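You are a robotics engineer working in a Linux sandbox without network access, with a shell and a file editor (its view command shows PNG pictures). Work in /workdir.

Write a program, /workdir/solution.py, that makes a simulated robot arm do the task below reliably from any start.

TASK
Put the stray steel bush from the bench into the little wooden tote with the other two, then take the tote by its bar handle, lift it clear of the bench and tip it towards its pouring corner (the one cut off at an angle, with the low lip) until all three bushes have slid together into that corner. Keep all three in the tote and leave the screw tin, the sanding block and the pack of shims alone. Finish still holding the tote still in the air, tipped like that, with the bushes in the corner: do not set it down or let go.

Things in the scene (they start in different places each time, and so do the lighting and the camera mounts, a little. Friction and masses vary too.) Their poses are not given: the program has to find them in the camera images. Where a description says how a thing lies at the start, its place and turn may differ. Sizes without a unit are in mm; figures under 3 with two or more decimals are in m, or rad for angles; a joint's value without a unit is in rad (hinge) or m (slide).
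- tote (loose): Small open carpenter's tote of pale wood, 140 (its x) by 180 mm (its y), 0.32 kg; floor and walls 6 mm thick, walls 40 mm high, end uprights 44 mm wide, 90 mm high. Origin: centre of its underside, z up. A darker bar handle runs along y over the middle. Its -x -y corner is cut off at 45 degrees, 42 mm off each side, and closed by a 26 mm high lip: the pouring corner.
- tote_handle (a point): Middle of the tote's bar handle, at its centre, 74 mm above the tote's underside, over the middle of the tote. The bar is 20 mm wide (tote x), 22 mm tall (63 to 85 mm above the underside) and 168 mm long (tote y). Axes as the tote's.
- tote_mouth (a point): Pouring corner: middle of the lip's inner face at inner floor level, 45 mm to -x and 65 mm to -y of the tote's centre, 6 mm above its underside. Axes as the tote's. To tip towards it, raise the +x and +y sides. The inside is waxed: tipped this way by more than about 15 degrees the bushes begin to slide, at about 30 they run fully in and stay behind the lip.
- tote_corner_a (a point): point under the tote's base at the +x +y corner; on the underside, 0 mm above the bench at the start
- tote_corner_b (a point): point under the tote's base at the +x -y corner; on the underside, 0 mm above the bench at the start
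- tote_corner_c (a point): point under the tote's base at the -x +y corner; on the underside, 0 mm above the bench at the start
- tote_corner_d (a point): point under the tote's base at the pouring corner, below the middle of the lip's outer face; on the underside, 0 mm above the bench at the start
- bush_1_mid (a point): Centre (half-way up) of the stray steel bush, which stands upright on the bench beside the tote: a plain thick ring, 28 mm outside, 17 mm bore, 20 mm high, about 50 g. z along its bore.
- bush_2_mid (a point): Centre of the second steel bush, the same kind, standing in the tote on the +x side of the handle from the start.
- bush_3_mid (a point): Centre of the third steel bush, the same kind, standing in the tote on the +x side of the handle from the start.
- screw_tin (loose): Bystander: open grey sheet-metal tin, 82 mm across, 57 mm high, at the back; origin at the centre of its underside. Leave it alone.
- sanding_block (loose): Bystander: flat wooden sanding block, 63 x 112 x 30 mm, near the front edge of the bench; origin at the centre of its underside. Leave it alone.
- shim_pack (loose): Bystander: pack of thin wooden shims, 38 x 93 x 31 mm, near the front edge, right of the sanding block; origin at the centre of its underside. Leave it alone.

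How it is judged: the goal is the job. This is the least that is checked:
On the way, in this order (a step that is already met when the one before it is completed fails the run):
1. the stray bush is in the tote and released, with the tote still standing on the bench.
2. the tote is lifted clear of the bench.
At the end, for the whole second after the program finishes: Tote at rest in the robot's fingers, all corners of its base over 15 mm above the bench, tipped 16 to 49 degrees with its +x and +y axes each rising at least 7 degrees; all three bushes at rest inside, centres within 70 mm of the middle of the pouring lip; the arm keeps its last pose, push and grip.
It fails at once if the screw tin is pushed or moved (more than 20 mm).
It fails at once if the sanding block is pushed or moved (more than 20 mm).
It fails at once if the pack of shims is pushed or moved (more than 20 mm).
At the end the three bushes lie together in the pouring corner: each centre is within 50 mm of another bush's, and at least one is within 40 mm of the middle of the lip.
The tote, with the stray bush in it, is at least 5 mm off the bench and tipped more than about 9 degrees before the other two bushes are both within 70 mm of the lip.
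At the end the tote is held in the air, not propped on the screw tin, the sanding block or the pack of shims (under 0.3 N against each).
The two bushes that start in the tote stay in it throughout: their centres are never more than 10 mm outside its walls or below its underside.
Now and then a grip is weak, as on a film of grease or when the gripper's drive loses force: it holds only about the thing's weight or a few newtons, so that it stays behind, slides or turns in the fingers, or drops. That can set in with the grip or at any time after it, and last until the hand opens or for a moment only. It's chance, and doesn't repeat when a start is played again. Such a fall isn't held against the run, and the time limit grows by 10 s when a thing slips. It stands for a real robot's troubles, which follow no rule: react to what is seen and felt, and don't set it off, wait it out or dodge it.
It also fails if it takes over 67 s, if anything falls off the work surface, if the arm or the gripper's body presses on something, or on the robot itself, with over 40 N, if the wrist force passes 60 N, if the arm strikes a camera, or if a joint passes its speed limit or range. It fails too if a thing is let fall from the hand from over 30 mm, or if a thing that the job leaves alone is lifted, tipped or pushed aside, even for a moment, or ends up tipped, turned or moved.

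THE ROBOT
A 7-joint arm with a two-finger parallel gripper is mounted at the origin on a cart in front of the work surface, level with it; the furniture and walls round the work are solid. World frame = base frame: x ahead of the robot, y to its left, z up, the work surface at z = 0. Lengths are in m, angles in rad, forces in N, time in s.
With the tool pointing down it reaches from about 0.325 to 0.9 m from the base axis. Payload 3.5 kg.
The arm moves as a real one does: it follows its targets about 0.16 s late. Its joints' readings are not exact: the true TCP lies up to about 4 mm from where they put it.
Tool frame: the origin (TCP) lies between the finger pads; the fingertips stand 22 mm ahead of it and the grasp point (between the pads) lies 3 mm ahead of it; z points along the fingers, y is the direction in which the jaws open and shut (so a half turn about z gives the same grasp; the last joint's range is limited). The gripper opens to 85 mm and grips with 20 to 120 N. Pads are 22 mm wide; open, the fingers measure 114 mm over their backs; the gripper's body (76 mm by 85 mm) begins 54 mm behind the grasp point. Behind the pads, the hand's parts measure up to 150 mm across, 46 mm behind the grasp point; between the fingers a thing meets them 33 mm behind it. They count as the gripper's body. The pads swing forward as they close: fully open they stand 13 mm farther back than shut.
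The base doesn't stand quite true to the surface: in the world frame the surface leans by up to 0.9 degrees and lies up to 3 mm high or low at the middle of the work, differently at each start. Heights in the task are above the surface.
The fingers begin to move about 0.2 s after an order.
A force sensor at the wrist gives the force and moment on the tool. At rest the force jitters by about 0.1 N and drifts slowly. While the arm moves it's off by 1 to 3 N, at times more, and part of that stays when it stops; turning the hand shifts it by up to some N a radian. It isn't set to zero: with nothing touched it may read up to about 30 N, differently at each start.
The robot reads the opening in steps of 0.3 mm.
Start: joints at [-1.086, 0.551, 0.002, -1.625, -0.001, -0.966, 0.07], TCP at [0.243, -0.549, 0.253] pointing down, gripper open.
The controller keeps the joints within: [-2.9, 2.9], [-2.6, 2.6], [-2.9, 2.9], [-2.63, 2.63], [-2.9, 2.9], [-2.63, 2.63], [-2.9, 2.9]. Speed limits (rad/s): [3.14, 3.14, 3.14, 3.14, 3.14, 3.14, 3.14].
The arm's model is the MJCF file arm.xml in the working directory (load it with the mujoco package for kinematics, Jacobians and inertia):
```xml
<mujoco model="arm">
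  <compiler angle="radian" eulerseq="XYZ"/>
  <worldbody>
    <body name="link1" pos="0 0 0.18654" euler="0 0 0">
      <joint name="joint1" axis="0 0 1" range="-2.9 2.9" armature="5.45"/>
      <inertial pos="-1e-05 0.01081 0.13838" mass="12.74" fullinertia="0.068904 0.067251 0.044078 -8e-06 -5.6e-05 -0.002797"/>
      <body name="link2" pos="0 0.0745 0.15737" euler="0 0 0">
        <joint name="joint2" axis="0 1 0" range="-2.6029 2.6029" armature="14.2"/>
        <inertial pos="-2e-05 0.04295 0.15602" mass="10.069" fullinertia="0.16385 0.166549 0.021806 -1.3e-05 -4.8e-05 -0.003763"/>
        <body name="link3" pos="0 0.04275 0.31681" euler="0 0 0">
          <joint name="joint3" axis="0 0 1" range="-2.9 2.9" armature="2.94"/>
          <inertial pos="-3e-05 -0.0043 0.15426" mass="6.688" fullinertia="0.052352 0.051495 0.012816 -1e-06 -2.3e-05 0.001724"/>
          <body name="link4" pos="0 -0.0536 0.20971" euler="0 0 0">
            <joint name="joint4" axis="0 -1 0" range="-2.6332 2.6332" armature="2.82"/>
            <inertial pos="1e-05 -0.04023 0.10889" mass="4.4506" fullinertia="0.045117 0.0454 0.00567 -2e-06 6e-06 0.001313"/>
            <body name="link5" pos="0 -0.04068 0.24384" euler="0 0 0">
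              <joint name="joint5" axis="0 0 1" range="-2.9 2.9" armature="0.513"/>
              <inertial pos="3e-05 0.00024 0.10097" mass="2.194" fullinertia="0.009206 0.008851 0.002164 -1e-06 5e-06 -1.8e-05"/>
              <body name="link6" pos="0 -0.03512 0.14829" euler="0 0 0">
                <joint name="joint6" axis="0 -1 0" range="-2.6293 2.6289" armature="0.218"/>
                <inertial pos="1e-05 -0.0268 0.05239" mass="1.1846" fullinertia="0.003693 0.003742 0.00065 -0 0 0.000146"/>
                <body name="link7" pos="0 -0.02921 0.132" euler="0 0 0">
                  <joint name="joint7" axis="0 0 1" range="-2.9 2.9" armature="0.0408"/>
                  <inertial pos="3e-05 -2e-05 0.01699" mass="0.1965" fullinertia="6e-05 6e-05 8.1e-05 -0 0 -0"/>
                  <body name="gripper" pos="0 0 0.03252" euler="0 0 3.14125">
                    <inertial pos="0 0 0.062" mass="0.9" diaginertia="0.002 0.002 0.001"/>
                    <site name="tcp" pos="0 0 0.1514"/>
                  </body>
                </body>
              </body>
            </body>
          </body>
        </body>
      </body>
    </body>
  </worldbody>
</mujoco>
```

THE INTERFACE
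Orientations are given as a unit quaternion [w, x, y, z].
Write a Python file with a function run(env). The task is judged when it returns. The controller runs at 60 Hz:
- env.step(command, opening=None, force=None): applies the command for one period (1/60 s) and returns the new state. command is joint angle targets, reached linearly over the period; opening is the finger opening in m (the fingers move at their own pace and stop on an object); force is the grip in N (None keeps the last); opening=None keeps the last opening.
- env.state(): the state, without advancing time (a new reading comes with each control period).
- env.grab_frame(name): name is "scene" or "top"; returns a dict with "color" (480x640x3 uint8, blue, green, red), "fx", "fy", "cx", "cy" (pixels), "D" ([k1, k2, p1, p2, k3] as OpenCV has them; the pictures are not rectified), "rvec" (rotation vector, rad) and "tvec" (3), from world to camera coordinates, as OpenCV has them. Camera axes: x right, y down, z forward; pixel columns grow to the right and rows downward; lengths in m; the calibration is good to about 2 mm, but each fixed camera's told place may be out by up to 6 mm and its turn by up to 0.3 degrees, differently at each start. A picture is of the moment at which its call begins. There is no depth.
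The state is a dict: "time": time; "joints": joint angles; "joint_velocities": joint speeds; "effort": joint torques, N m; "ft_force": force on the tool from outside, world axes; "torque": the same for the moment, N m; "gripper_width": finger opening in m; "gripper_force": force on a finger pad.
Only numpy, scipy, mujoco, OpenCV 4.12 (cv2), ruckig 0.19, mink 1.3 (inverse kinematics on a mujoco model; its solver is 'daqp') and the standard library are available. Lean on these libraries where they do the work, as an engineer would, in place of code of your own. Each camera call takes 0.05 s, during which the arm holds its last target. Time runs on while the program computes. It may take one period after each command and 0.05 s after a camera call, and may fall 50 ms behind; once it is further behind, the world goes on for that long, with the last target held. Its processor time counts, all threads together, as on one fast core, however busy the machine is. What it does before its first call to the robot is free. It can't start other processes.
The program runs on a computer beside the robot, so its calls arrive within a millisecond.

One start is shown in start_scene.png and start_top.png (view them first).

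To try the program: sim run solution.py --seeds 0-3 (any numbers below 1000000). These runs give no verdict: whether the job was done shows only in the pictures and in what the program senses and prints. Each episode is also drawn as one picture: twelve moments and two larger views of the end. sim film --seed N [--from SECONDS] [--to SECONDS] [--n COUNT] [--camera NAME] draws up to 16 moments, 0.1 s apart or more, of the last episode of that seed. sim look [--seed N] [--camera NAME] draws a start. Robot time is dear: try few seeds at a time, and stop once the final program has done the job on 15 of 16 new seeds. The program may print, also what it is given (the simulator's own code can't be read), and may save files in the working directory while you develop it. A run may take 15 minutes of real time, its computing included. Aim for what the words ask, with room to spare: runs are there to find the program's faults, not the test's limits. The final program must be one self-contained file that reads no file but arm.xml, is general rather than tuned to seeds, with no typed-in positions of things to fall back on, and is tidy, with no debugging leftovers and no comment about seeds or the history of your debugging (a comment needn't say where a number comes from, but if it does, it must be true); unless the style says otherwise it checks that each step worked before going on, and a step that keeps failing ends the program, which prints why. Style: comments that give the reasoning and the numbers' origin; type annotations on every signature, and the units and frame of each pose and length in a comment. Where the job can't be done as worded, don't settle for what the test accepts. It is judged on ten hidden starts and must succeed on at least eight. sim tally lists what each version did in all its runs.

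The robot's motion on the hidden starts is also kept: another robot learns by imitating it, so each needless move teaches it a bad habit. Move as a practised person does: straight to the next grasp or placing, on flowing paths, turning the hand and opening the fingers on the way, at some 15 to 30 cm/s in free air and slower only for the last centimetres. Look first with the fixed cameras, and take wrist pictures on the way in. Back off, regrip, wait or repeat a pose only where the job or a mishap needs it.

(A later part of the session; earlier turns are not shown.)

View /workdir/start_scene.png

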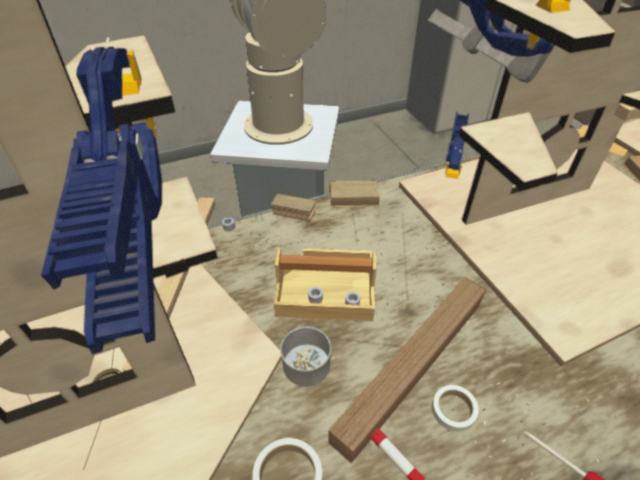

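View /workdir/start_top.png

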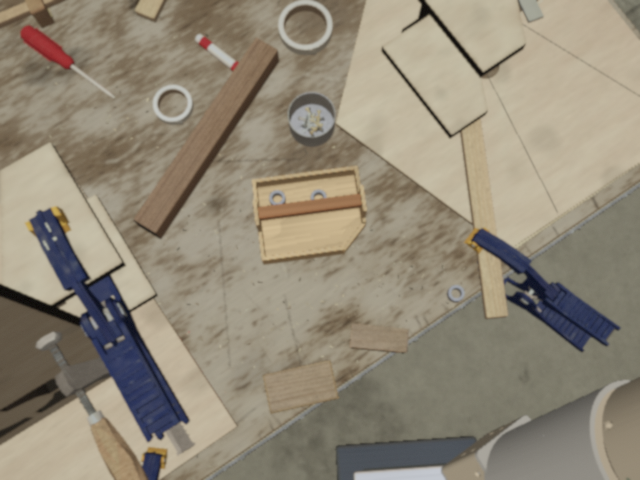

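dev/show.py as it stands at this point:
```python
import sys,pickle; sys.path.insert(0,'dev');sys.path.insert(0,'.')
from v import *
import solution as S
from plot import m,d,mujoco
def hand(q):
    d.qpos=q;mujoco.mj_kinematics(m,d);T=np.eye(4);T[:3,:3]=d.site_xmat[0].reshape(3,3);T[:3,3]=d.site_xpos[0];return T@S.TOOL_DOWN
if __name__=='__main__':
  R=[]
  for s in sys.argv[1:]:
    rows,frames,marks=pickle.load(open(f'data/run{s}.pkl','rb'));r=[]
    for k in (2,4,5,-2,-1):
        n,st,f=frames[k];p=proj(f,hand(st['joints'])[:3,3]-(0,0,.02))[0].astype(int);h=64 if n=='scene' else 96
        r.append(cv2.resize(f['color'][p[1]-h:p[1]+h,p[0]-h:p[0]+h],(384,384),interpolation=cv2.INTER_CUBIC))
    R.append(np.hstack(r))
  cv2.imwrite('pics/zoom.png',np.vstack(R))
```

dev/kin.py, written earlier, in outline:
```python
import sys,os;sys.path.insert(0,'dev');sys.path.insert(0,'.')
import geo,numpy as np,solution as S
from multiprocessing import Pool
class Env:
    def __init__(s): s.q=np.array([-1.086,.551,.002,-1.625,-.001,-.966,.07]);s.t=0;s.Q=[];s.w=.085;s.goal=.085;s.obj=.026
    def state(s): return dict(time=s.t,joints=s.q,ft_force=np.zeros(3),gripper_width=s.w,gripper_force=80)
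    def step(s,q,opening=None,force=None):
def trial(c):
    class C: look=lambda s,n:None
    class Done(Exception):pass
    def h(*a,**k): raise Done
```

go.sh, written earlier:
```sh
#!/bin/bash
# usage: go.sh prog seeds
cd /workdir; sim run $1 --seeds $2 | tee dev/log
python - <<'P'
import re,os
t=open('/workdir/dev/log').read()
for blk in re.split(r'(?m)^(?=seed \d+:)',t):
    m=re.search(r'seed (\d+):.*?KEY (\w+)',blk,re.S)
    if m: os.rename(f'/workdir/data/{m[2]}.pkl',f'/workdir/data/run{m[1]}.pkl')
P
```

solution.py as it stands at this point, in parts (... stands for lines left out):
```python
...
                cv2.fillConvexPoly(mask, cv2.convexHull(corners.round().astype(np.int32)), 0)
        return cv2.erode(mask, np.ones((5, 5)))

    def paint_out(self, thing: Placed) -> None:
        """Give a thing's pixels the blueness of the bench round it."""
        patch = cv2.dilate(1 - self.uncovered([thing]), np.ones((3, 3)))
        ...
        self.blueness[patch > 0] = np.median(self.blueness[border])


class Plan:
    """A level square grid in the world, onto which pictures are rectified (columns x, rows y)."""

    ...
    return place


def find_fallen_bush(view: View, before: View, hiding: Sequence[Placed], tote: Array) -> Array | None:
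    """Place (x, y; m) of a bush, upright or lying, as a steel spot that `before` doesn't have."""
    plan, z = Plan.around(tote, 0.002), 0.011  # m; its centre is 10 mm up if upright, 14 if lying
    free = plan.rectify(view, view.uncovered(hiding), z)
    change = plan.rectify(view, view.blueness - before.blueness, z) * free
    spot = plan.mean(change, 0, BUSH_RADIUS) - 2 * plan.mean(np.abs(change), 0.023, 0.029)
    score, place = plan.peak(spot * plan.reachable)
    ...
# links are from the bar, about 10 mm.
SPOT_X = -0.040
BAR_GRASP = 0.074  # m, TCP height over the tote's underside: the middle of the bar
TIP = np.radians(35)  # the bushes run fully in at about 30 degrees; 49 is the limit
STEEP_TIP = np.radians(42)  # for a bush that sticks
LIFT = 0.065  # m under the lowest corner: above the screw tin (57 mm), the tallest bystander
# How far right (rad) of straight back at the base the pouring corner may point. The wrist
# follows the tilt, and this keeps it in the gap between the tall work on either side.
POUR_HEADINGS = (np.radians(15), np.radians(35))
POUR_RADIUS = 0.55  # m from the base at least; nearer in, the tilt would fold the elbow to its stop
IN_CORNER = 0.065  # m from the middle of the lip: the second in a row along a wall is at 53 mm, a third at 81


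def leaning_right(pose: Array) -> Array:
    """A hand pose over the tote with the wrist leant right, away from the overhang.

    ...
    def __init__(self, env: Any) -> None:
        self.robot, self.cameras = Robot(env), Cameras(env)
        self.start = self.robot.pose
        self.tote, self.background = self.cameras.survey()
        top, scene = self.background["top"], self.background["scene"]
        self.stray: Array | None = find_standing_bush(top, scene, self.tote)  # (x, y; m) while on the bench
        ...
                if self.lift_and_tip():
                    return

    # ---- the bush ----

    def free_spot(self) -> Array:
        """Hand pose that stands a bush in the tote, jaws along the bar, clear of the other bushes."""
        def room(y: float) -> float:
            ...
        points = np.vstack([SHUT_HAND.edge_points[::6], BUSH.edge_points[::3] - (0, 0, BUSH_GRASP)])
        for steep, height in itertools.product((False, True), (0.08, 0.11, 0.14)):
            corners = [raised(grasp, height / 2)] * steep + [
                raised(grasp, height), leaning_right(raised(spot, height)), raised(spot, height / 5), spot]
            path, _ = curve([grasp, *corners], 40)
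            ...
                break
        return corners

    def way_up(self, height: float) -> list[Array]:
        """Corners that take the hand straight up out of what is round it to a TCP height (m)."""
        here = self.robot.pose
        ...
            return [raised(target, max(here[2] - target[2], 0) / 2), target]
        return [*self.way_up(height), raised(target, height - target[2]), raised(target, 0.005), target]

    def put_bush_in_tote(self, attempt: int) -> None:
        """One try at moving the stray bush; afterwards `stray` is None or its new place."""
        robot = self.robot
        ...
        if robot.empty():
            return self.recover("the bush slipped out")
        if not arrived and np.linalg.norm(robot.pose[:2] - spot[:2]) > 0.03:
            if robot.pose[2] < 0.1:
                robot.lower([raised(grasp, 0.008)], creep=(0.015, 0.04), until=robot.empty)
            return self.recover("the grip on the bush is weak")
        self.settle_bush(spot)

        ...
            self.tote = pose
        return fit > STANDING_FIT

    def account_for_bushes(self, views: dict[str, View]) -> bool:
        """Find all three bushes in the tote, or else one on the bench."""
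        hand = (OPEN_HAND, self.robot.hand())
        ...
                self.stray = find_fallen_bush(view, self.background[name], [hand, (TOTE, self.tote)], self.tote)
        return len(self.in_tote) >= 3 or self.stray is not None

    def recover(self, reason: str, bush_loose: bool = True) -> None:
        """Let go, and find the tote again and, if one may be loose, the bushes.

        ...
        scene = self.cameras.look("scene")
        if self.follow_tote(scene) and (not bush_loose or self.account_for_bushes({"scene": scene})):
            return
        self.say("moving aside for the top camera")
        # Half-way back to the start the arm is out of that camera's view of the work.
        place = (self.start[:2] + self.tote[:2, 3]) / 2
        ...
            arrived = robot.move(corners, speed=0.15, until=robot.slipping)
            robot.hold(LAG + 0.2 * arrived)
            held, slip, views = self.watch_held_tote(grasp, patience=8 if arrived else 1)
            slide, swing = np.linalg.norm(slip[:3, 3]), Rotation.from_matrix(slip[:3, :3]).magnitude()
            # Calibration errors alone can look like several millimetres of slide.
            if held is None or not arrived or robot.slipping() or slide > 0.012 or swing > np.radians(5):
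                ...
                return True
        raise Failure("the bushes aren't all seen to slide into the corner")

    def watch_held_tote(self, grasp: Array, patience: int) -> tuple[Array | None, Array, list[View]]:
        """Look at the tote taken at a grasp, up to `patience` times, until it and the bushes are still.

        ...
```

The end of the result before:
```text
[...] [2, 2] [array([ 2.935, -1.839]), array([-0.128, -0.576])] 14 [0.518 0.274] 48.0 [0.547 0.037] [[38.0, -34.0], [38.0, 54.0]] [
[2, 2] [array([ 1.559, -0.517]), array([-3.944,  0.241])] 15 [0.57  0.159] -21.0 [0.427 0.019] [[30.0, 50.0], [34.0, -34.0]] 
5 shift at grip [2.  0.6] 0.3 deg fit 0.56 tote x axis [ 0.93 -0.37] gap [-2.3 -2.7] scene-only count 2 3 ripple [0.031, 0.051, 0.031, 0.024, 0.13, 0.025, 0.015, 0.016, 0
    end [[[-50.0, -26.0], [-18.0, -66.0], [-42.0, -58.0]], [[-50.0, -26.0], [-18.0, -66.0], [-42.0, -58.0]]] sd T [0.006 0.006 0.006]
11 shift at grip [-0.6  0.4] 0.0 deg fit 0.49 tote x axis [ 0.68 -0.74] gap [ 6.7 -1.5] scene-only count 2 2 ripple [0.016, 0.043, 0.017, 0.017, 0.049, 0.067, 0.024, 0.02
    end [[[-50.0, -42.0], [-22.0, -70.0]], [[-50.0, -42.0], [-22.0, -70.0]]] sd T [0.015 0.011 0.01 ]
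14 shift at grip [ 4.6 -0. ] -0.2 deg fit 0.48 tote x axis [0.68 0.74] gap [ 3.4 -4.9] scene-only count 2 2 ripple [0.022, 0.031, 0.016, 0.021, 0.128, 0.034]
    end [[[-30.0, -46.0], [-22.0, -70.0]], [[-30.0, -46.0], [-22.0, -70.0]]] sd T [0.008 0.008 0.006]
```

```bash
cd /workdir; python - <<'E'
s=open('solution.py').read()
def rep(a,b):
    global s
    assert s.count(a)==1,a
    s=s.replace(a,b)
def between(a,b,new):
    global s
    i=s.index(a);j=s.index(b,i);s=s[:i]+new+s[j:]
between("    def paint_out(","class Plan",'''    def without(self, things: Sequence[Placed]) -> Array:
        """The blueness with each thing painted over in that of the bench round it."""
        blueness = self.blueness.copy()
        for thing in things:
            patch = cv2.dilate(1 - self.uncovered([thing]), np.ones((3, 3)))
            blueness[patch > 0] = np.median(blueness[cv2.dilate(patch, np.ones((7, 7))) > patch])
        return blueness


''')
rep("view: View, before: View, hiding","view: View, bare: Array, hiding")
rep("as a steel spot that `before` doesn't have.","as a steel spot that the bare bench's blueness lacks.")
rep("view.blueness - before.blueness","view.blueness - bare")
between("        self.tote, self.background =","    def say",'''        self.tote, self.first_views = self.cameras.survey()
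        top, scene = self.first_views["top"], self.first_views["scene"]
        self.stray: Array | None = find_standing_bush(top, scene, self.tote)  # (x, y; m) while on the bench
        self.first_tote, self.first_stray = self.tote, self.stray
        self.blocks = find_blocks([top, scene], self.tote)
        self.in_tote: list[Array] = []  # (x, y; m, tote frame); only a mishap puts one in the stray's way

''')
between("    def account_for_bushes(","    def recover(",'''    def fallen_bush(self, name: str, view: View) -> Array | None:
        """Place (x, y; m) of a bush that the named camera's view shows on the bench."""
        first = self.first_views[name]
        bare = first.without([(BUSH, transform((*self.first_stray, 0))), (TOTE, self.first_tote)])
        place = find_fallen_bush(view, bare, [(OPEN_HAND, self.robot.hand()), (TOTE, self.tote)], self.tote)
        first_place = find_fallen_bush(first, bare, [], self.tote)
        if place is None or first_place is None:
            return place
        # The camera was trued at the tote; its error at the bush's first place is known too.
        span = np.linalg.norm(self.first_tote[:2, 3] - first_place)
        return place + (self.first_stray - first_place) * max(1 - np.linalg.norm(place - first_place) / span, 0)

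    def account_for_bushes(self, views: dict[str, View]) -> bool:
        """Find all three bushes in the tote, or else one on the bench."""
        self.in_tote = find_bushes_in_tote(list(views.values()), self.tote, (OPEN_HAND, self.robot.hand()))
        self.stray = None
        for name, view in views.items():
            if len(self.in_tote) < 3 and self.stray is None:
                self.stray = self.fallen_bush(name, view)
        return len(self.in_tote) >= 3 or self.stray is not None

''')
open('solution.py','w').write(s)
E
cat > dev/inject.txt <<'E'
# development only: FAULTS = [(log prefix, delay, kind, duration)], each fired once
_step=Log.step
def step(s,q,opening=None,force=None):
    now=s.env.state()['time'];fake=False
    if opening is not None: s.want=opening
    s.fired=getattr(s,'fired',{})
    for i,(pre,delay,kind,dur) in enumerate(FAULTS):
        ts=[m[1] for m in s.marks if m[0].startswith(pre)];n=sum(f[0]==pre for f in FAULTS[:i])
        if len(ts)>n and ts[n]+delay<=now:
            if i not in s.fired: s.fired[i]=s.env.state()['gripper_width'];print('      inject',kind,round(now,2))
            if now<ts[n]+delay+dur:
                if kind=='open': opening=s.fired[i]+.004
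                else: fake=s.want==0
            elif now<ts[n]+delay+dur+.05: opening=s.want
    st=dict(_step(s,q,opening,force))
    if fake: st['gripper_force']=5.
    return st
Log.step=step;EXTRA=False
E
cat > dev/inj.sh <<'E'
#!/bin/bash
cd /workdir; (cat solution.py dev/wrap.txt; echo "FAULTS=$2"; cat dev/inject.txt) > dev/faulty.py; dev/go.sh dev/faulty.py $1 | grep -v "KEY\|printed\|^1 run"
E
chmod +x dev/inj.sh
dev/inj.sh 4 "[('holding the bush',0.02,'open',.15),('holding the bar',1.7,'fake',9)]"
dev/inj.sh 9 "[('holding the bush',0.55,'open',.15),('holding the bar',1.5,'open',.2)]"
dev/inj.sh 2 "[('holding the bush',1.0,'open',.15),('holding the bar',.45,'open',.2)]"
```

```text
seed 4: ran (28.43 s, 0.55 s of it while the program computed)
  peaks (forces smoothed over 0.04 s; joint_speed as a share of its limit): {'wrist_N': 8.86, 'joint_speed': 0.56}
    tote [0.526 0.262] -34.0 bush [0.498 0.013] in [] off {'top': array([-1.5, -2.7]), 'scene': array([2.9, 2.3])}
      4.5 s  holding the bush (26 mm)
          inject open 4.48
      5.0 s  the grip on the bush is weak
      7.7 s  holding the bush (26 mm)
     10.6 s  the bush stands in the tote
     13.0 s  holding the bar (20 mm)
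          inject fake 14.7
     15.3 s  the grip failed: the tote slid 5 mm and swung 1 degrees
     18.0 s  the tote is on the bench; gripping afresh
     19.4 s  holding the bar (20 mm)
     19.9 s  the grip failed: the tote slid 6 mm and swung 1 degrees
     20.5 s  the tote is on the bench; gripping afresh
     21.9 s  holding the bar (20 mm)
     22.4 s  the grip failed: the tote slid 5 mm and swung 1 degrees
     23.1 s  the tote is on the bench; gripping afresh
     24.4 s  holding the bar (20 mm)
     27.1 s  tipped 35 degrees (slid 5 mm, swung 0); bushes seen [20, 27] mm from the lip
seed 4 drawn, picture: /workdir/pics/film_26_4.png
seed 9: ran (21.45 s, 0.57 s of it while the program computed)
  peaks (forces smoothed over 0.04 s; joint_speed as a share of its limit): {'wrist_N': 7.85, 'joint_speed': 0.54}
    tote [0.519 0.282] 27.0 bush [0.542 0.041] in [] off {'top': array([-2.1,  0.3]), 'scene': array([ 4. , -0.2])}
      4.7 s  holding the bush (26 mm)
          inject open 5.24
      5.8 s  the bush slipped out
      8.7 s  holding the bush (26 mm)
     10.8 s  the bush stands in the tote
     13.2 s  holding the bar (20 mm)
          inject open 14.65
     15.5 s  the grip failed: the tote slid 20 mm and swung 4 degrees
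     15.5 s  the tote fell
     17.8 s  holding the bar (20 mm)
     20.1 s  tipped 35 degrees (slid 3 mm, swung 0); bushes seen [19, 31, 31] mm from the lip
seed 9 drawn, picture: /workdir/pics/film_27_9.png
seed 2: ran (16.07 s, 0.52 s of it while the program computed)
  peaks (forces smoothed over 0.04 s; joint_speed as a share of its limit): {'wrist_N': 8.81, 'joint_speed': 0.55}
    tote [0.533 0.267] -39.0 bush [0.519 0.107] in [] off {'top': array([-1.3,  1.1]), 'scene': array([ 2.4, -0.9])}
      4.8 s  holding the bush (26 mm)
          inject open 5.82
      6.4 s  the bush slipped out
      9.1 s  holding the bar (20 mm)
          inject open 9.58
     10.4 s  the grip failed: the tote slid 27 mm and swung 9 degrees
     10.4 s  the tote is on the bench; gripping afresh
     12.1 s  holding the bar (20 mm)
     14.8 s  tipped 35 degrees (slid 10 mm, swung 1); bushes seen [27, 35] mm from the lip
seed 2 drawn, picture: /workdir/pics/film_28_2.png
```

View /workdir/pics/film_27_9.png

View /workdir/pics/film_28_2.png

```bash
cd /workdir; cat > dev/ends.py <<'E'
import sys,pickle;sys.path.insert(0,'dev');sys.path.insert(0,'.')
from show import *
R=[]
for s in sys.argv[1:]:
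    rows,frames,marks=pickle.load(open(f'data/run{s}.pkl','rb'));r=[]
    for nm in('scene','top'):
        n,st,f=[x for x in frames if x[0]==nm][-1];p=proj(f,hand(st['joints'])[:3,3]+(.02,.02,-.03))[0].astype(int);h=70 if n=='scene' else 90
        r.append(cv2.resize(f['color'][p[1]-h:p[1]+h,p[0]-h:p[0]+h],(480,480),interpolation=cv2.INTER_CUBIC))
    R.append(np.vstack(r))
cv2.imwrite('pics/zoom.png',np.hstack(R))
E
python dev/ends.py 4 9 2; python dev/plot.py 4 >/dev/null
```

View /workdir/pics/zoom.png

View /workdir/pics/plot.png

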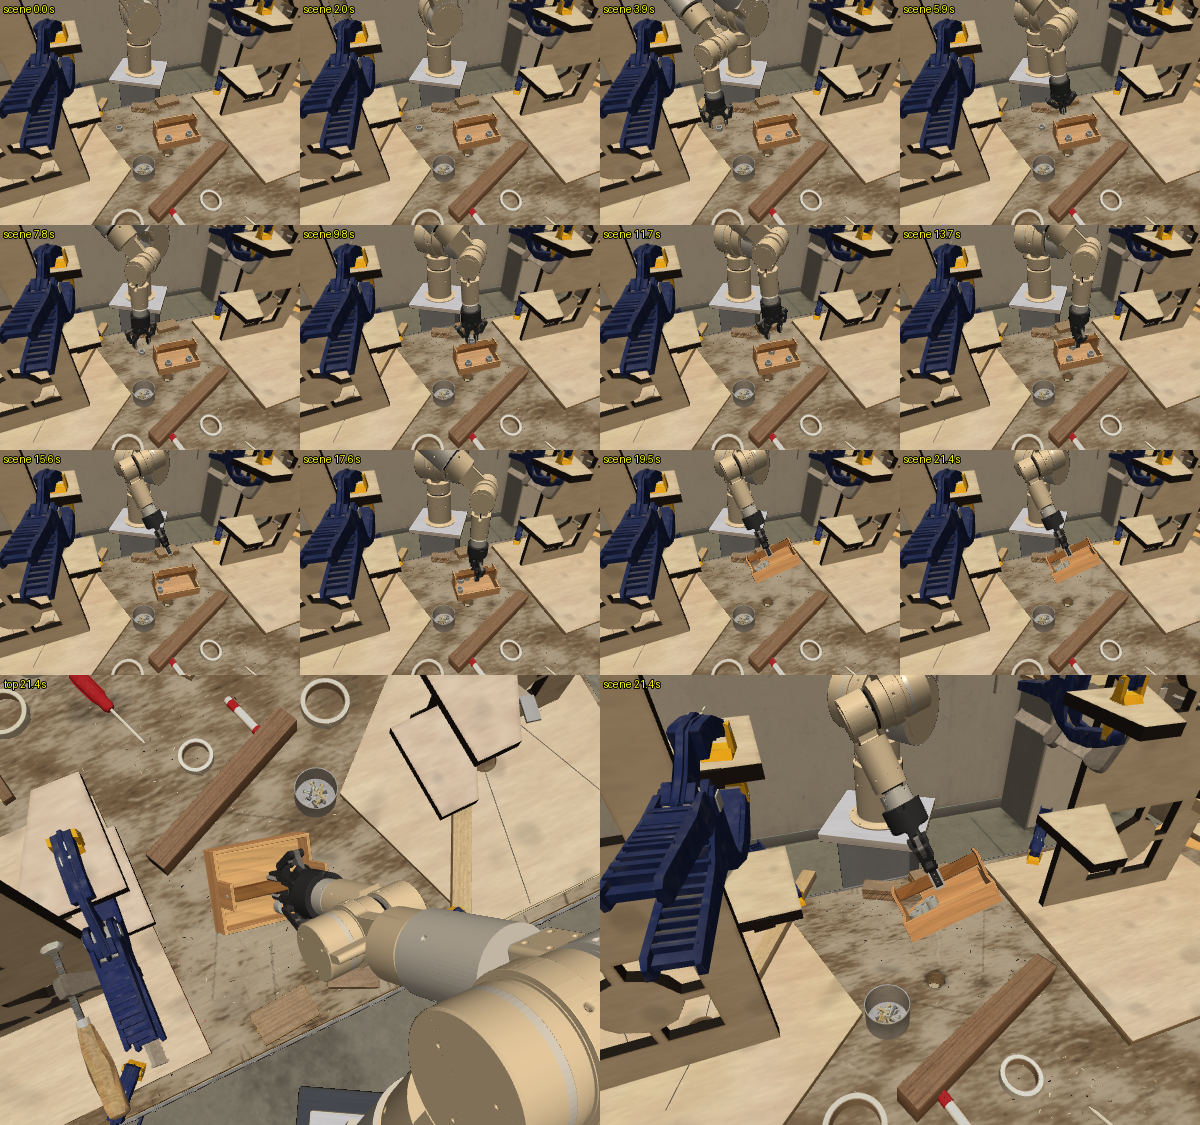

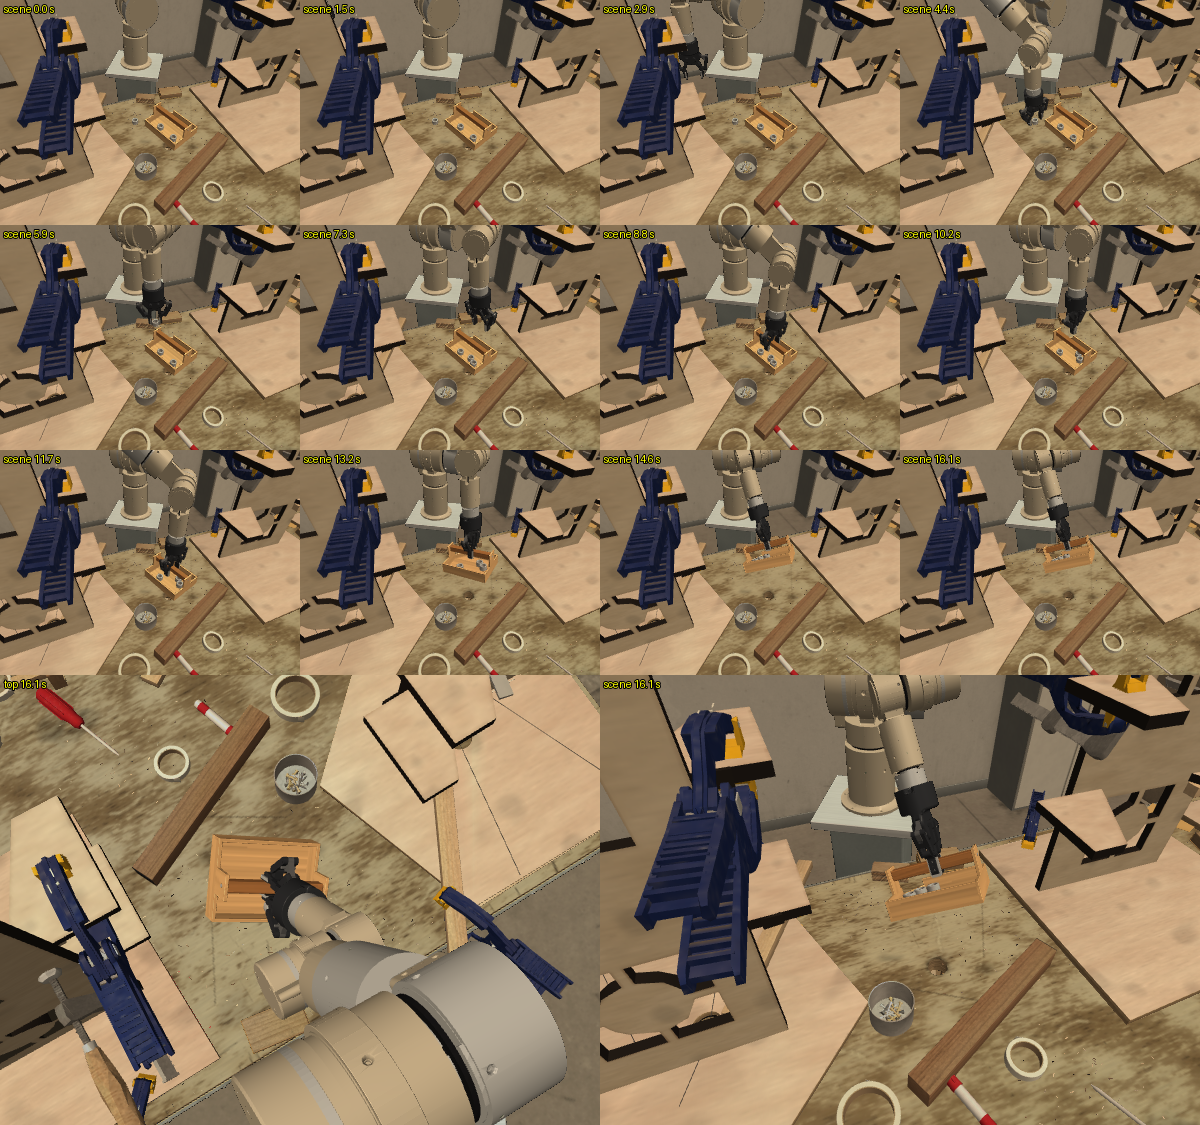

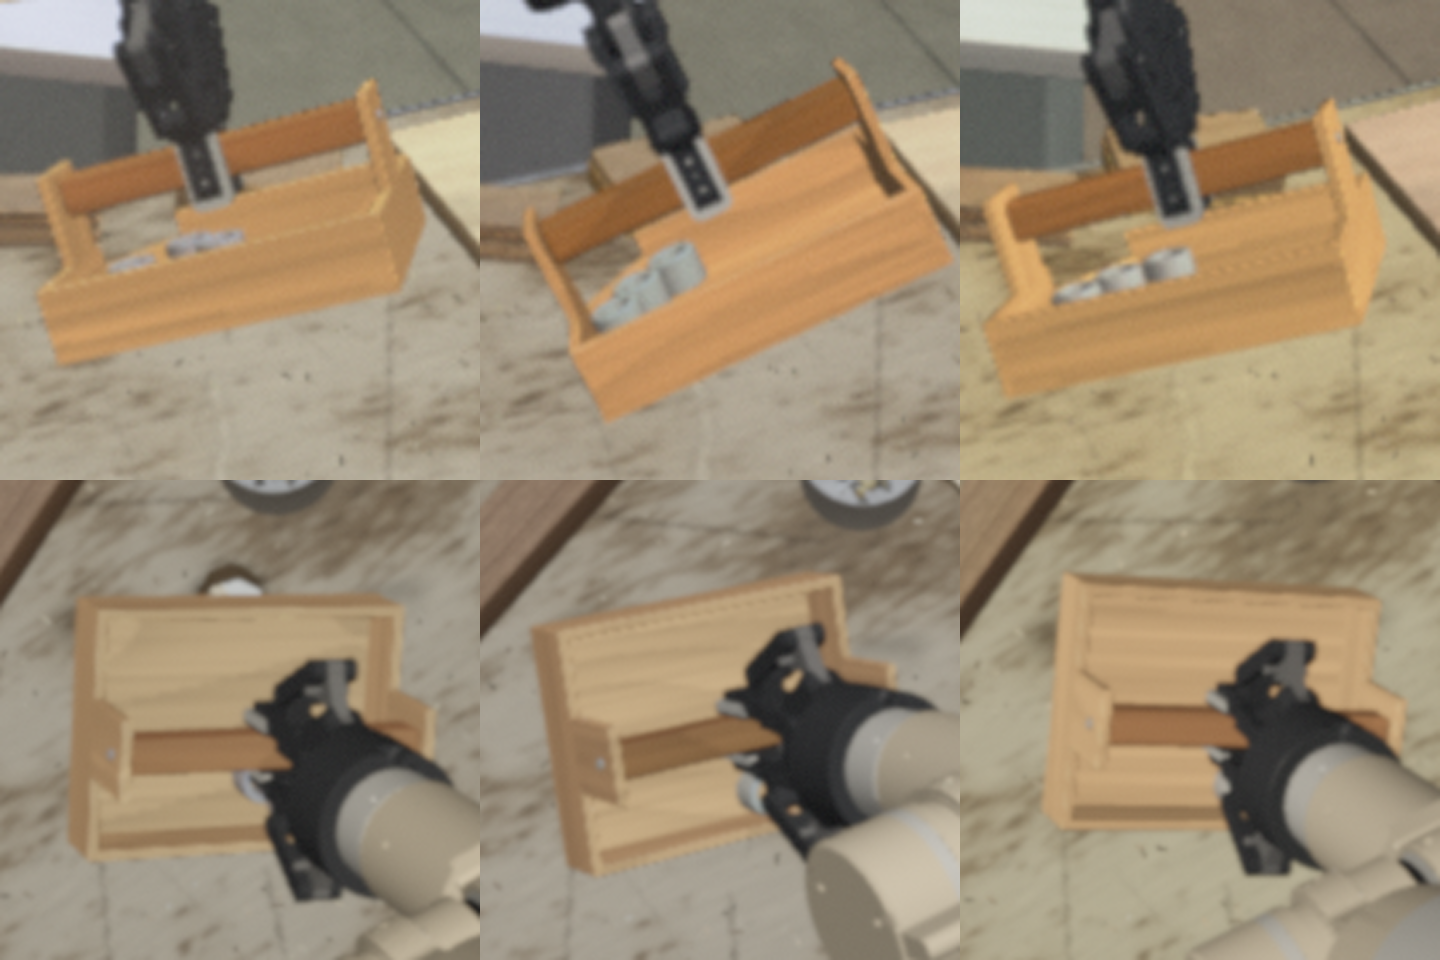

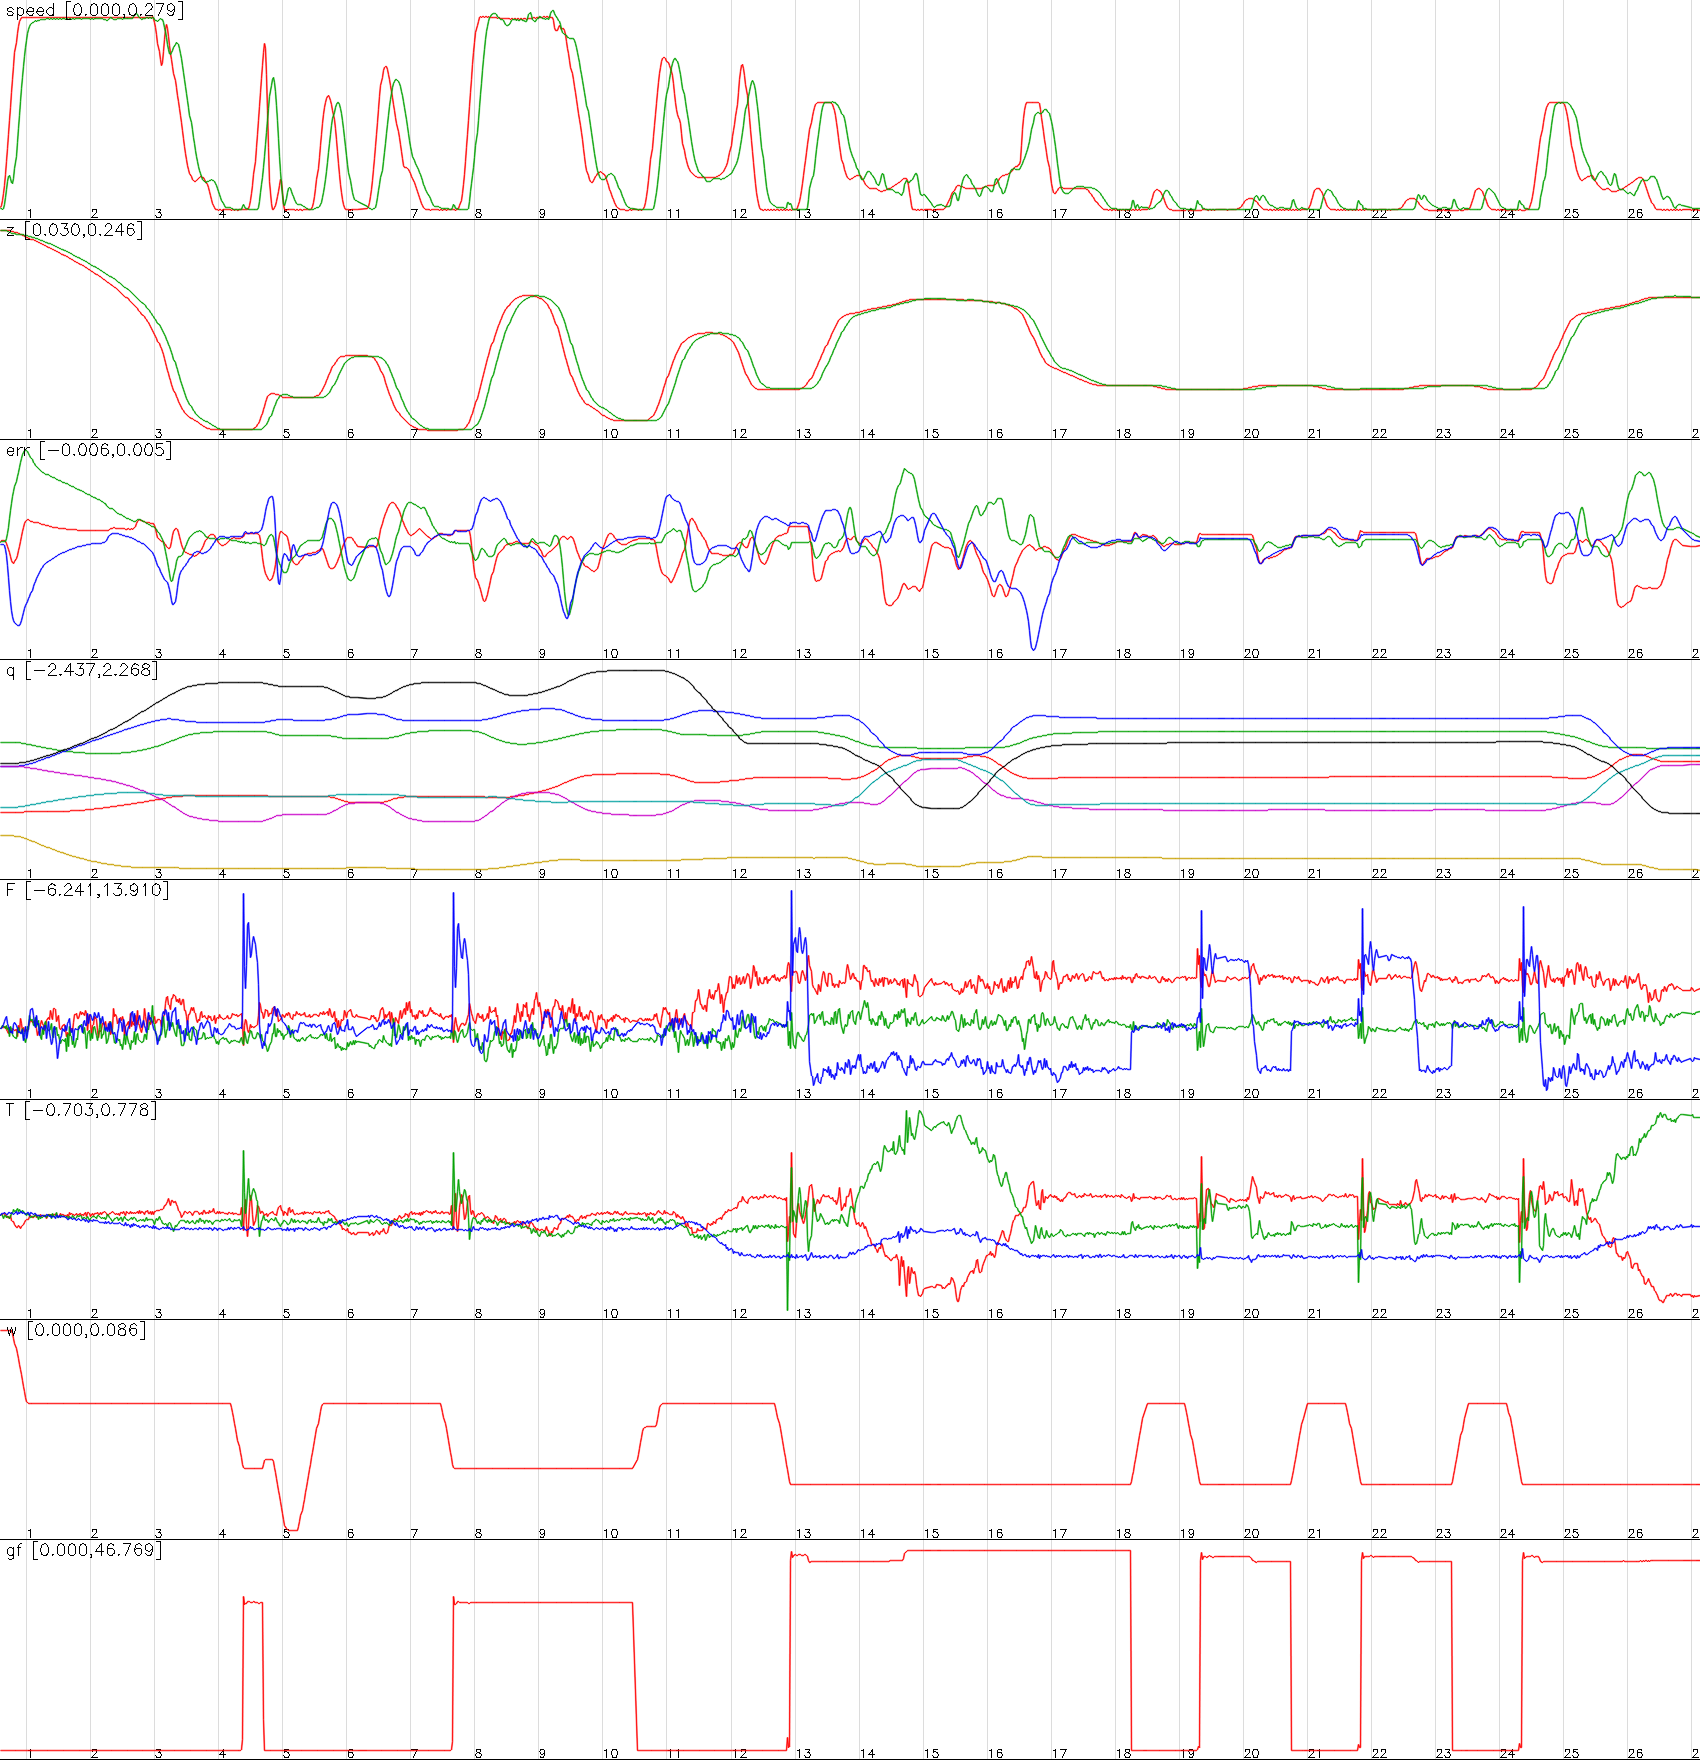

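```bash
cd /workdir; python - <<'E'
import re
s=open('solution.py').read()
def rep(a,b):
    global s
    assert s.count(a)==1,a
    s=s.replace(a,b)
def between(a,b,new):
    global s
    i=s.index(a);j=s.index(b,i);s=s[:i]+new+s[j:]
between("def leaning_right","class Job","")
s=s.replace("leaning_right(","self.leaning_right(")
rep("    # ---- the bush ----\n\n","")
i=s.index("    def way_up(");j=s.index("    def put_bush_in_tote(");ways=s[i:j];s=s[:i]+s[j:]
rep("    def free_spot(",'''    # ---- ways about the tote ----

    def leaning_right(self, pose: Array) -> Array:
        """A hand pose that, if left of the tote's middle, leans its wrist right, away from the overhang.

        The lean (12 degrees at most) grows with height, as the fingers come out from beside the bar.
        """
        ahead = self.tote[:2, 3] / np.linalg.norm(self.tote[:2, 3])
        left = ahead[0] * pose[1] - ahead[1] * pose[0]  # m from the line between base and tote
        lean = np.radians(12) * np.clip(left / 0.035, 0, 1) * np.clip((pose[2] - 0.07) / 0.06, 0, 1)
        return np.r_[pose[:3], lean * ahead, pose[5:]]

'''+ways+'''    # ---- the bush ----

    def free_spot(''')
rep('''            if robot.pose[2] < 0.1:
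                robot.lower([raised(grasp, 0.008)], creep=(0.015, 0.04), until=robot.empty)
            return self.recover("the grip on the bush is weak")''','''            robot.lower([raised(grasp, robot.pose[2] - grasp[2]), raised(grasp, 0.008)],
                        creep=(0.015, 0.04), until=robot.empty)
            return self.recover("the carry was broken off for a weak grip or a touch")''')
rep("(np.radians(15), np.radians(35))","(np.radians(22), np.radians(38))")
rep("TIP = np.radians(35)","TIP = np.radians(34)")
rep("follows the tilt, and this keeps it in the gap between the tall work on either side.","follows the tilt: this keeps it in the gap between the tall work on either side, and lets the\n# scene camera see over the raised wall into the corner.")
between("            slide, swing = np.linalg.norm(slip","    def watch_held_tote",'''            sag, swing = -slip[2, 3], Rotation.from_matrix(slip[:3, :3]).magnitude()
            # Calibration errors alone can look like several millimetres of sag; at 15 mm the pads
            # still cover most of the bar.
            if held is None or not arrived or robot.slipping() or sag > 0.015 or swing > np.radians(5):
                self.say("the tote slipped out" if robot.empty() else
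                         f"the grip is weak (sag {sag * 1000:.0f} mm, swing {np.degrees(swing):.0f} degrees)")
                self.set_down(grasp, max(sag, 0.0))
                return False
            # The scene camera sees into the corner, where the bushes partly hide each other, and
            # the top camera sees the rest of the floor. So the test is that none is seen elsewhere.
            bushes = find_bushes_in_tote(views, held, (SHUT_HAND, robot.hand()))
            distances = sorted(float(np.linalg.norm(bush - MOUTH[:2])) for bush in bushes)
            self.say(f"tipped {np.degrees(np.arccos(held[2, 2])):.0f} degrees (sag {sag * 1000:.0f} mm); "
                     f"bushes seen {[round(distance * 1000) for distance in distances]} mm from the lip")
            if all(distance < IN_CORNER for distance in distances):
                if not distances:
                    raise Failure("the tote is tipped, but no bush can be seen in it")
                return True
        raise Failure("a bush won't slide into the corner")

''')
open('solution.py','w').write(s)
E
export OMP_NUM_THREADS=1 OPENBLAS_NUM_THREADS=1; python dev/kin.py
cat > dev/kin2.py <<'E'
"""Offline dry run of the recovery moves."""
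import sys;sys.path.insert(0,'dev')
from kin import *
def trial2(a):
    c,mode=a;x,y,yaw,bx,by=c;e=Env();j=S.Job.__new__(S.Job);j.robot=r=S.Robot(e);j.start=r.pose
    T=j.tote=S.transform((x,y,0),(0,0,np.radians(yaw)));j.stray=np.array([bx,by]);j.blocks=[(S.SHIM_PACK,S.transform((.36,.13,0)))];j.in_tote=[]
    class C:
        look=lambda s,n:None
        survey=lambda s:(T,{})
    j.cameras=C();j.follow_tote=lambda v:False;j.account_for_bushes=lambda v:True;marks={}
    j.say=lambda t:marks.setdefault(t[:15],e.t)
    j.watch_held_tote=lambda g,patience:(np.eye(4),np.eye(4),[])
    S.find_bushes_in_tote=lambda *a:[np.array([0,0.]) if mode[0]=='stuck' else S.MOUTH[:2]]
    st=e.state
    def state():
        s=st()
        if mode[0] in marks and marks[mode[0]]+mode[1]<e.t and 'moving aside fo' not in marks and len([k for k in marks if 'bench' in k])==0: s['gripper_width']=0
        return s
    e.state=state
    try:j.run();res='ok'
    except S.Failure as f:res=str(f)
    Q=np.array(e.Q);k=min(k for k in map(geo.clear,Q[::3]) if k[0]!=0)
    return '%s %s t %.1f clear %3.0f %s/%s v %.1f q5 %.1f..%.1f q7 %.1f..%.1f %s'%(c,mode,e.t,k[0]*1e3,k[1][4:],k[2][2:],abs(np.diff(Q,axis=0)).max()*60,Q[:,4].min(),Q[:,4].max(),Q[:,6].min(),Q[:,6].max(),res)
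if __name__=='__main__':
    C=[(.53,.31,-55,.47,.1),(.45,.27,-50,.46,.05),(.52,.3,52,.55,.04),(.58,.16,50,.43,.02),(.58,.16,-50,.42,-.02)]
    M=[('stuck',0),('holding the bus',.1),('holding the bus',.8),('holding the bus',1.9),('holding the bar',1.2),('holding the bar',2.0)]
    for r in Pool(4).map(trial2,[(c,m) for c in C for m in M]):print(r)
E
python dev/kin2.py
```

```text
[  0.53   0.31 -55.     0.47   0.1 ] t 11.6 119 6_0/Rup  27 5_1/Lclamp  25 5_1/Lclamp  48 5_1/Lclamp | v 1.7 q5 -1.3 q7 -1.2..0.9 q6 0.00 q4 -2.46 err 0.2 apex 0.175 gap 10
[  0.45   0.27 -50.     0.46   0.05] t 11.7 113 per_0/Rlow  40 5_1/Lclamp  39 5_1/Lclamp  51 5_1/Lclamp | v 1.7 q5 -1.4 q7 -1.1..1.0 q6 0.00 q4 -2.53 err 0.2 apex 0.175 gap 10
[  0.53   0.31 -25.     0.44   0.  ] t 11.0 124 6_0/Rup  38 5_1/Lclamp  34 5_1/Lclamp  47 5_1/Lclamp | v 1.7 q5 -1.4 q7 -1.2..2.1 q6 0.00 q4 -2.57 err 0.2 apex 0.146 gap 10
[ 0.52  0.3  10.    0.51  0.09] t 10.8  82 per_0/Rlow  57 5_1/Lclamp  55 5_1/Lclamp  52 5_1/Lclamp | v 1.7 q5 -1.3 q7 -1.2..1.5 q6 0.00 q4 -2.40 err 0.2 apex 0.146 gap 10
[ 0.52  0.3  52.    0.56  0.04] t 10.8  18 per_0/Rlow  25 6_0/Rlow  55 5_1/Lclamp  52 5_1/Lclamp | v 1.7 q5 -1.2 q7 -1.5..0.8 q6 0.04 q4 -2.36 err 0.1 apex 0.116 gap 10
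[ 0.58  0.16 50.    0.43  0.02] t 10.3 136 per_0/Rlow  88 per_0/Rlow  87 4_1/Rup  74 per_0/Rlow | v 1.7 q5 -1.5 q7 -1.5..1.0 q6 0.05 q4 -2.60 err 0.3 apex 0.116 gap 10
[  0.58   0.16 -50.     0.42  -0.02] t 10.6 143 6_0/Rup  76 6_0/Rup  87 4_1/Rup  87 4_1/Rup | v 1.7 q5 -1.5 q7 -1.2..2.4 q6 0.00 q4 -2.60 err 0.1 apex 0.146 gap 10
[ 0.45  0.2  45.    0.55  0.02] t 10.6  18 per_0/Rlow  24 per_0/Rlow 109 5_1/Lclamp 105 5_1/Lclamp | v 1.7 q5 -1.4 q7 -1.4..1.1 q6 0.00 q4 -2.53 err 0.1 apex 0.146 gap 10
[  0.57   0.3  -50.     0.57   0.06] t 11.7  18 per_0/Rlow  30 per_0/Rlow  46 5_1/Lclamp  64 5_1/Lup | v 1.7 q5 -1.2 q7 -1.2..0.8 q6 0.00 q4 -2.28 err 0.1 apex 0.175 gap 10
[ 0.57  0.3  30.    0.5  -0.01] t 10.6  64 6_0/Rup  63 per_0/Rlow  66 5_1/Lup  65 5_1/Lup | v 1.7 q5 -1.3 q7 -1.6..1.0 q6 0.12 q4 -2.40 err 0.1 apex 0.116 gap 11
[0.45 0.22 0.   0.48 0.06] t 10.9  98 per_0/Rlow  91 5_1/Lclamp  93 5_1/Lclamp  89 5_1/Lclamp | v 1.7 q5 -1.3 q7 -1.1..2.6 q6 0.00 q4 -2.53 err 0.1 apex 0.175 gap 10
[ 0.54  0.24 13.    0.48  0.07] t 10.3 102 6_0/Rlow 102 6_0/Rlow 109 5_1/Lclamp 107 5_1/Lclamp | v 1.7 q5 -1.3 q7 -1.4..1.4 q6 0.00 q4 -2.45 err 0.2 apex 0.116 gap 10
(0.53, 0.31, -55, 0.47, 0.1) ('stuck', 0) t 14.3 clear  25 5_1/Lclamp v 1.7 q5 -1.3..-0.0 q7 -1.4..0.9 a bush won't slide into the corner
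(0.53, 0.31, -55, 0.47, 0.1) ('holding the bus', 0.1) t 17.1 clear  25 5_1/Lclamp v 1.7 q5 -1.3..-0.0 q7 -1.3..0.9 ok
(0.53, 0.31, -55, 0.47, 0.1) ('holding the bus', 0.8) t 17.0 clear  25 5_1/Lclamp v 1.7 q5 -1.3..-0.0 q7 -1.2..0.9 ok
(0.53, 0.31, -55, 0.47, 0.1) ('holding the bus', 1.9) t 19.8 clear  25 5_1/Lclamp v 1.7 q5 -1.3..-0.0 q7 -1.2..0.9 ok
(0.53, 0.31, -55, 0.47, 0.1) ('holding the bar', 1.2) t 19.1 clear  25 5_1/Lclamp v 1.7 q5 -1.3..-0.0 q7 -1.2..0.9 ok
(0.53, 0.31, -55, 0.47, 0.1) ('holding the bar', 2.0) t 19.5 clear  25 5_1/Lclamp v 1.7 q5 -1.3..-0.0 q7 -1.2..0.9 ok
(0.45, 0.27, -50, 0.46, 0.05) ('stuck', 0) t 14.5 clear  39 5_1/Lclamp v 1.8 q5 -1.4..-0.0 q7 -1.2..1.0 a bush won't slide into the corner
(0.45, 0.27, -50, 0.46, 0.05) ('holding the bus', 0.1) t 17.1 clear  39 5_1/Lclamp v 1.7 q5 -1.4..-0.0 q7 -1.6..1.0 ok
(0.45, 0.27, -50, 0.46, 0.05) ('holding the bus', 0.8) t 16.9 clear  40 5_1/Lclamp v 1.7 q5 -1.4..-0.0 q7 -1.4..1.0 ok
(0.45, 0.27, -50, 0.46, 0.05) ('holding the bus', 1.9) t 19.7 clear  39 5_1/Lclamp v 1.7 q5 -1.4..-0.0 q7 -1.1..1.0 ok
(0.45, 0.27, -50, 0.46, 0.05) ('holding the bar', 1.2) t 18.9 clear  39 5_1/Lclamp v 1.7 q5 -1.4..-0.0 q7 -1.1..1.0 ok
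(0.45, 0.27, -50, 0.46, 0.05) ('holding the bar', 2.0) t 19.4 clear  39 5_1/Lclamp v 1.7 q5 -1.4..0.1 q7 -1.1..1.0 ok
(0.52, 0.3, 52, 0.55, 0.04) ('stuck', 0) t 13.4 clear  26 per_0/Rlow v 1.7 q5 -1.2..0.0 q7 -1.6..0.8 a bush won't slide into the corner
(0.52, 0.3, 52, 0.55, 0.04) ('holding the bus', 0.1) t 16.1 clear  26 per_0/Rlow v 1.7 q5 -1.2..-0.0 q7 -1.5..0.8 ok
(0.52, 0.3, 52, 0.55, 0.04) ('holding the bus', 0.8) t 16.5 clear  26 per_0/Rlow v 1.7 q5 -1.2..-0.0 q7 -1.5..0.8 ok
(0.52, 0.3, 52, 0.55, 0.04) ('holding the bus', 1.9) t 18.6 clear  26 per_0/Rlow v 1.7 q5 -1.2..-0.0 q7 -1.5..0.8 ok
(0.52, 0.3, 52, 0.55, 0.04) ('holding the bar', 1.2) t 17.9 clear  26 per_0/Rlow v 1.7 q5 -1.2..-0.0 q7 -1.5..0.8 ok
(0.52, 0.3, 52, 0.55, 0.04) ('holding the bar', 2.0) t 18.5 clear  26 per_0/Rlow v 1.7 q5 -1.2..0.0 q7 -1.5..0.8 ok
(0.58, 0.16, 50, 0.43, 0.02) ('stuck', 0) t 12.9 clear  74 per_0/Rlow v 1.7 q5 -1.5..0.0 q7 -1.7..1.0 a bush won't slide into the corner
(0.58, 0.16, 50, 0.43, 0.02) ('holding the bus', 0.1) t 15.7 clear  74 per_0/Rlow v 1.7 q5 -1.5..-0.0 q7 -1.5..1.0 ok
(0.58, 0.16, 50, 0.43, 0.02) ('holding the bus', 0.8) t 15.9 clear  69 per_0/Rlow v 1.7 q5 -1.5..-0.0 q7 -1.5..1.0 ok
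(0.58, 0.16, 50, 0.43, 0.02) ('holding the bus', 1.9) t 17.9 clear  58 per_0/Rlow v 1.7 q5 -1.5..-0.0 q7 -1.5..1.0 ok
(0.58, 0.16, 50, 0.43, 0.02) ('holding the bar', 1.2) t 17.0 clear  51 per_0/Rlow v 1.7 q5 -1.5..-0.0 q7 -1.5..1.0 ok
(0.58, 0.16, 50, 0.43, 0.02) ('holding the bar', 2.0) t 17.7 clear  50 per_0/Rlow v 1.7 q5 -1.5..0.0 q7 -1.5..1.0 ok
(0.58, 0.16, -50, 0.42, -0.02) ('stuck', 0) t 13.3 clear  76 6_0/Rup v 1.7 q5 -1.5..-0.0 q7 -1.4..2.4 a bush won't slide into the corner
(0.58, 0.16, -50, 0.42, -0.02) ('holding the bus', 0.1) t 15.7 clear  76 6_0/Rup v 1.7 q5 -1.5..-0.0 q7 -1.2..2.4 ok
(0.58, 0.16, -50, 0.42, -0.02) ('holding the bus', 0.8) t 15.9 clear  76 6_0/Rup v 1.7 q5 -1.5..-0.0 q7 -1.2..2.4 ok
(0.58, 0.16, -50, 0.42, -0.02) ('holding the bus', 1.9) t 18.4 clear  49 6_0/Rup v 1.7 q5 -1.5..-0.0 q7 -1.2..2.4 ok
(0.58, 0.16, -50, 0.42, -0.02) ('holding the bar', 1.2) t 17.3 clear  50 per_0/Rlow v 1.7 q5 -1.5..-0.0 q7 -1.2..2.4 ok
(0.58, 0.16, -50, 0.42, -0.02) ('holding the bar', 2.0) t 18.1 clear  51 per_0/Rlow v 1.7 q5 -1.5..-0.0 q7 -1.2..2.4 ok
```

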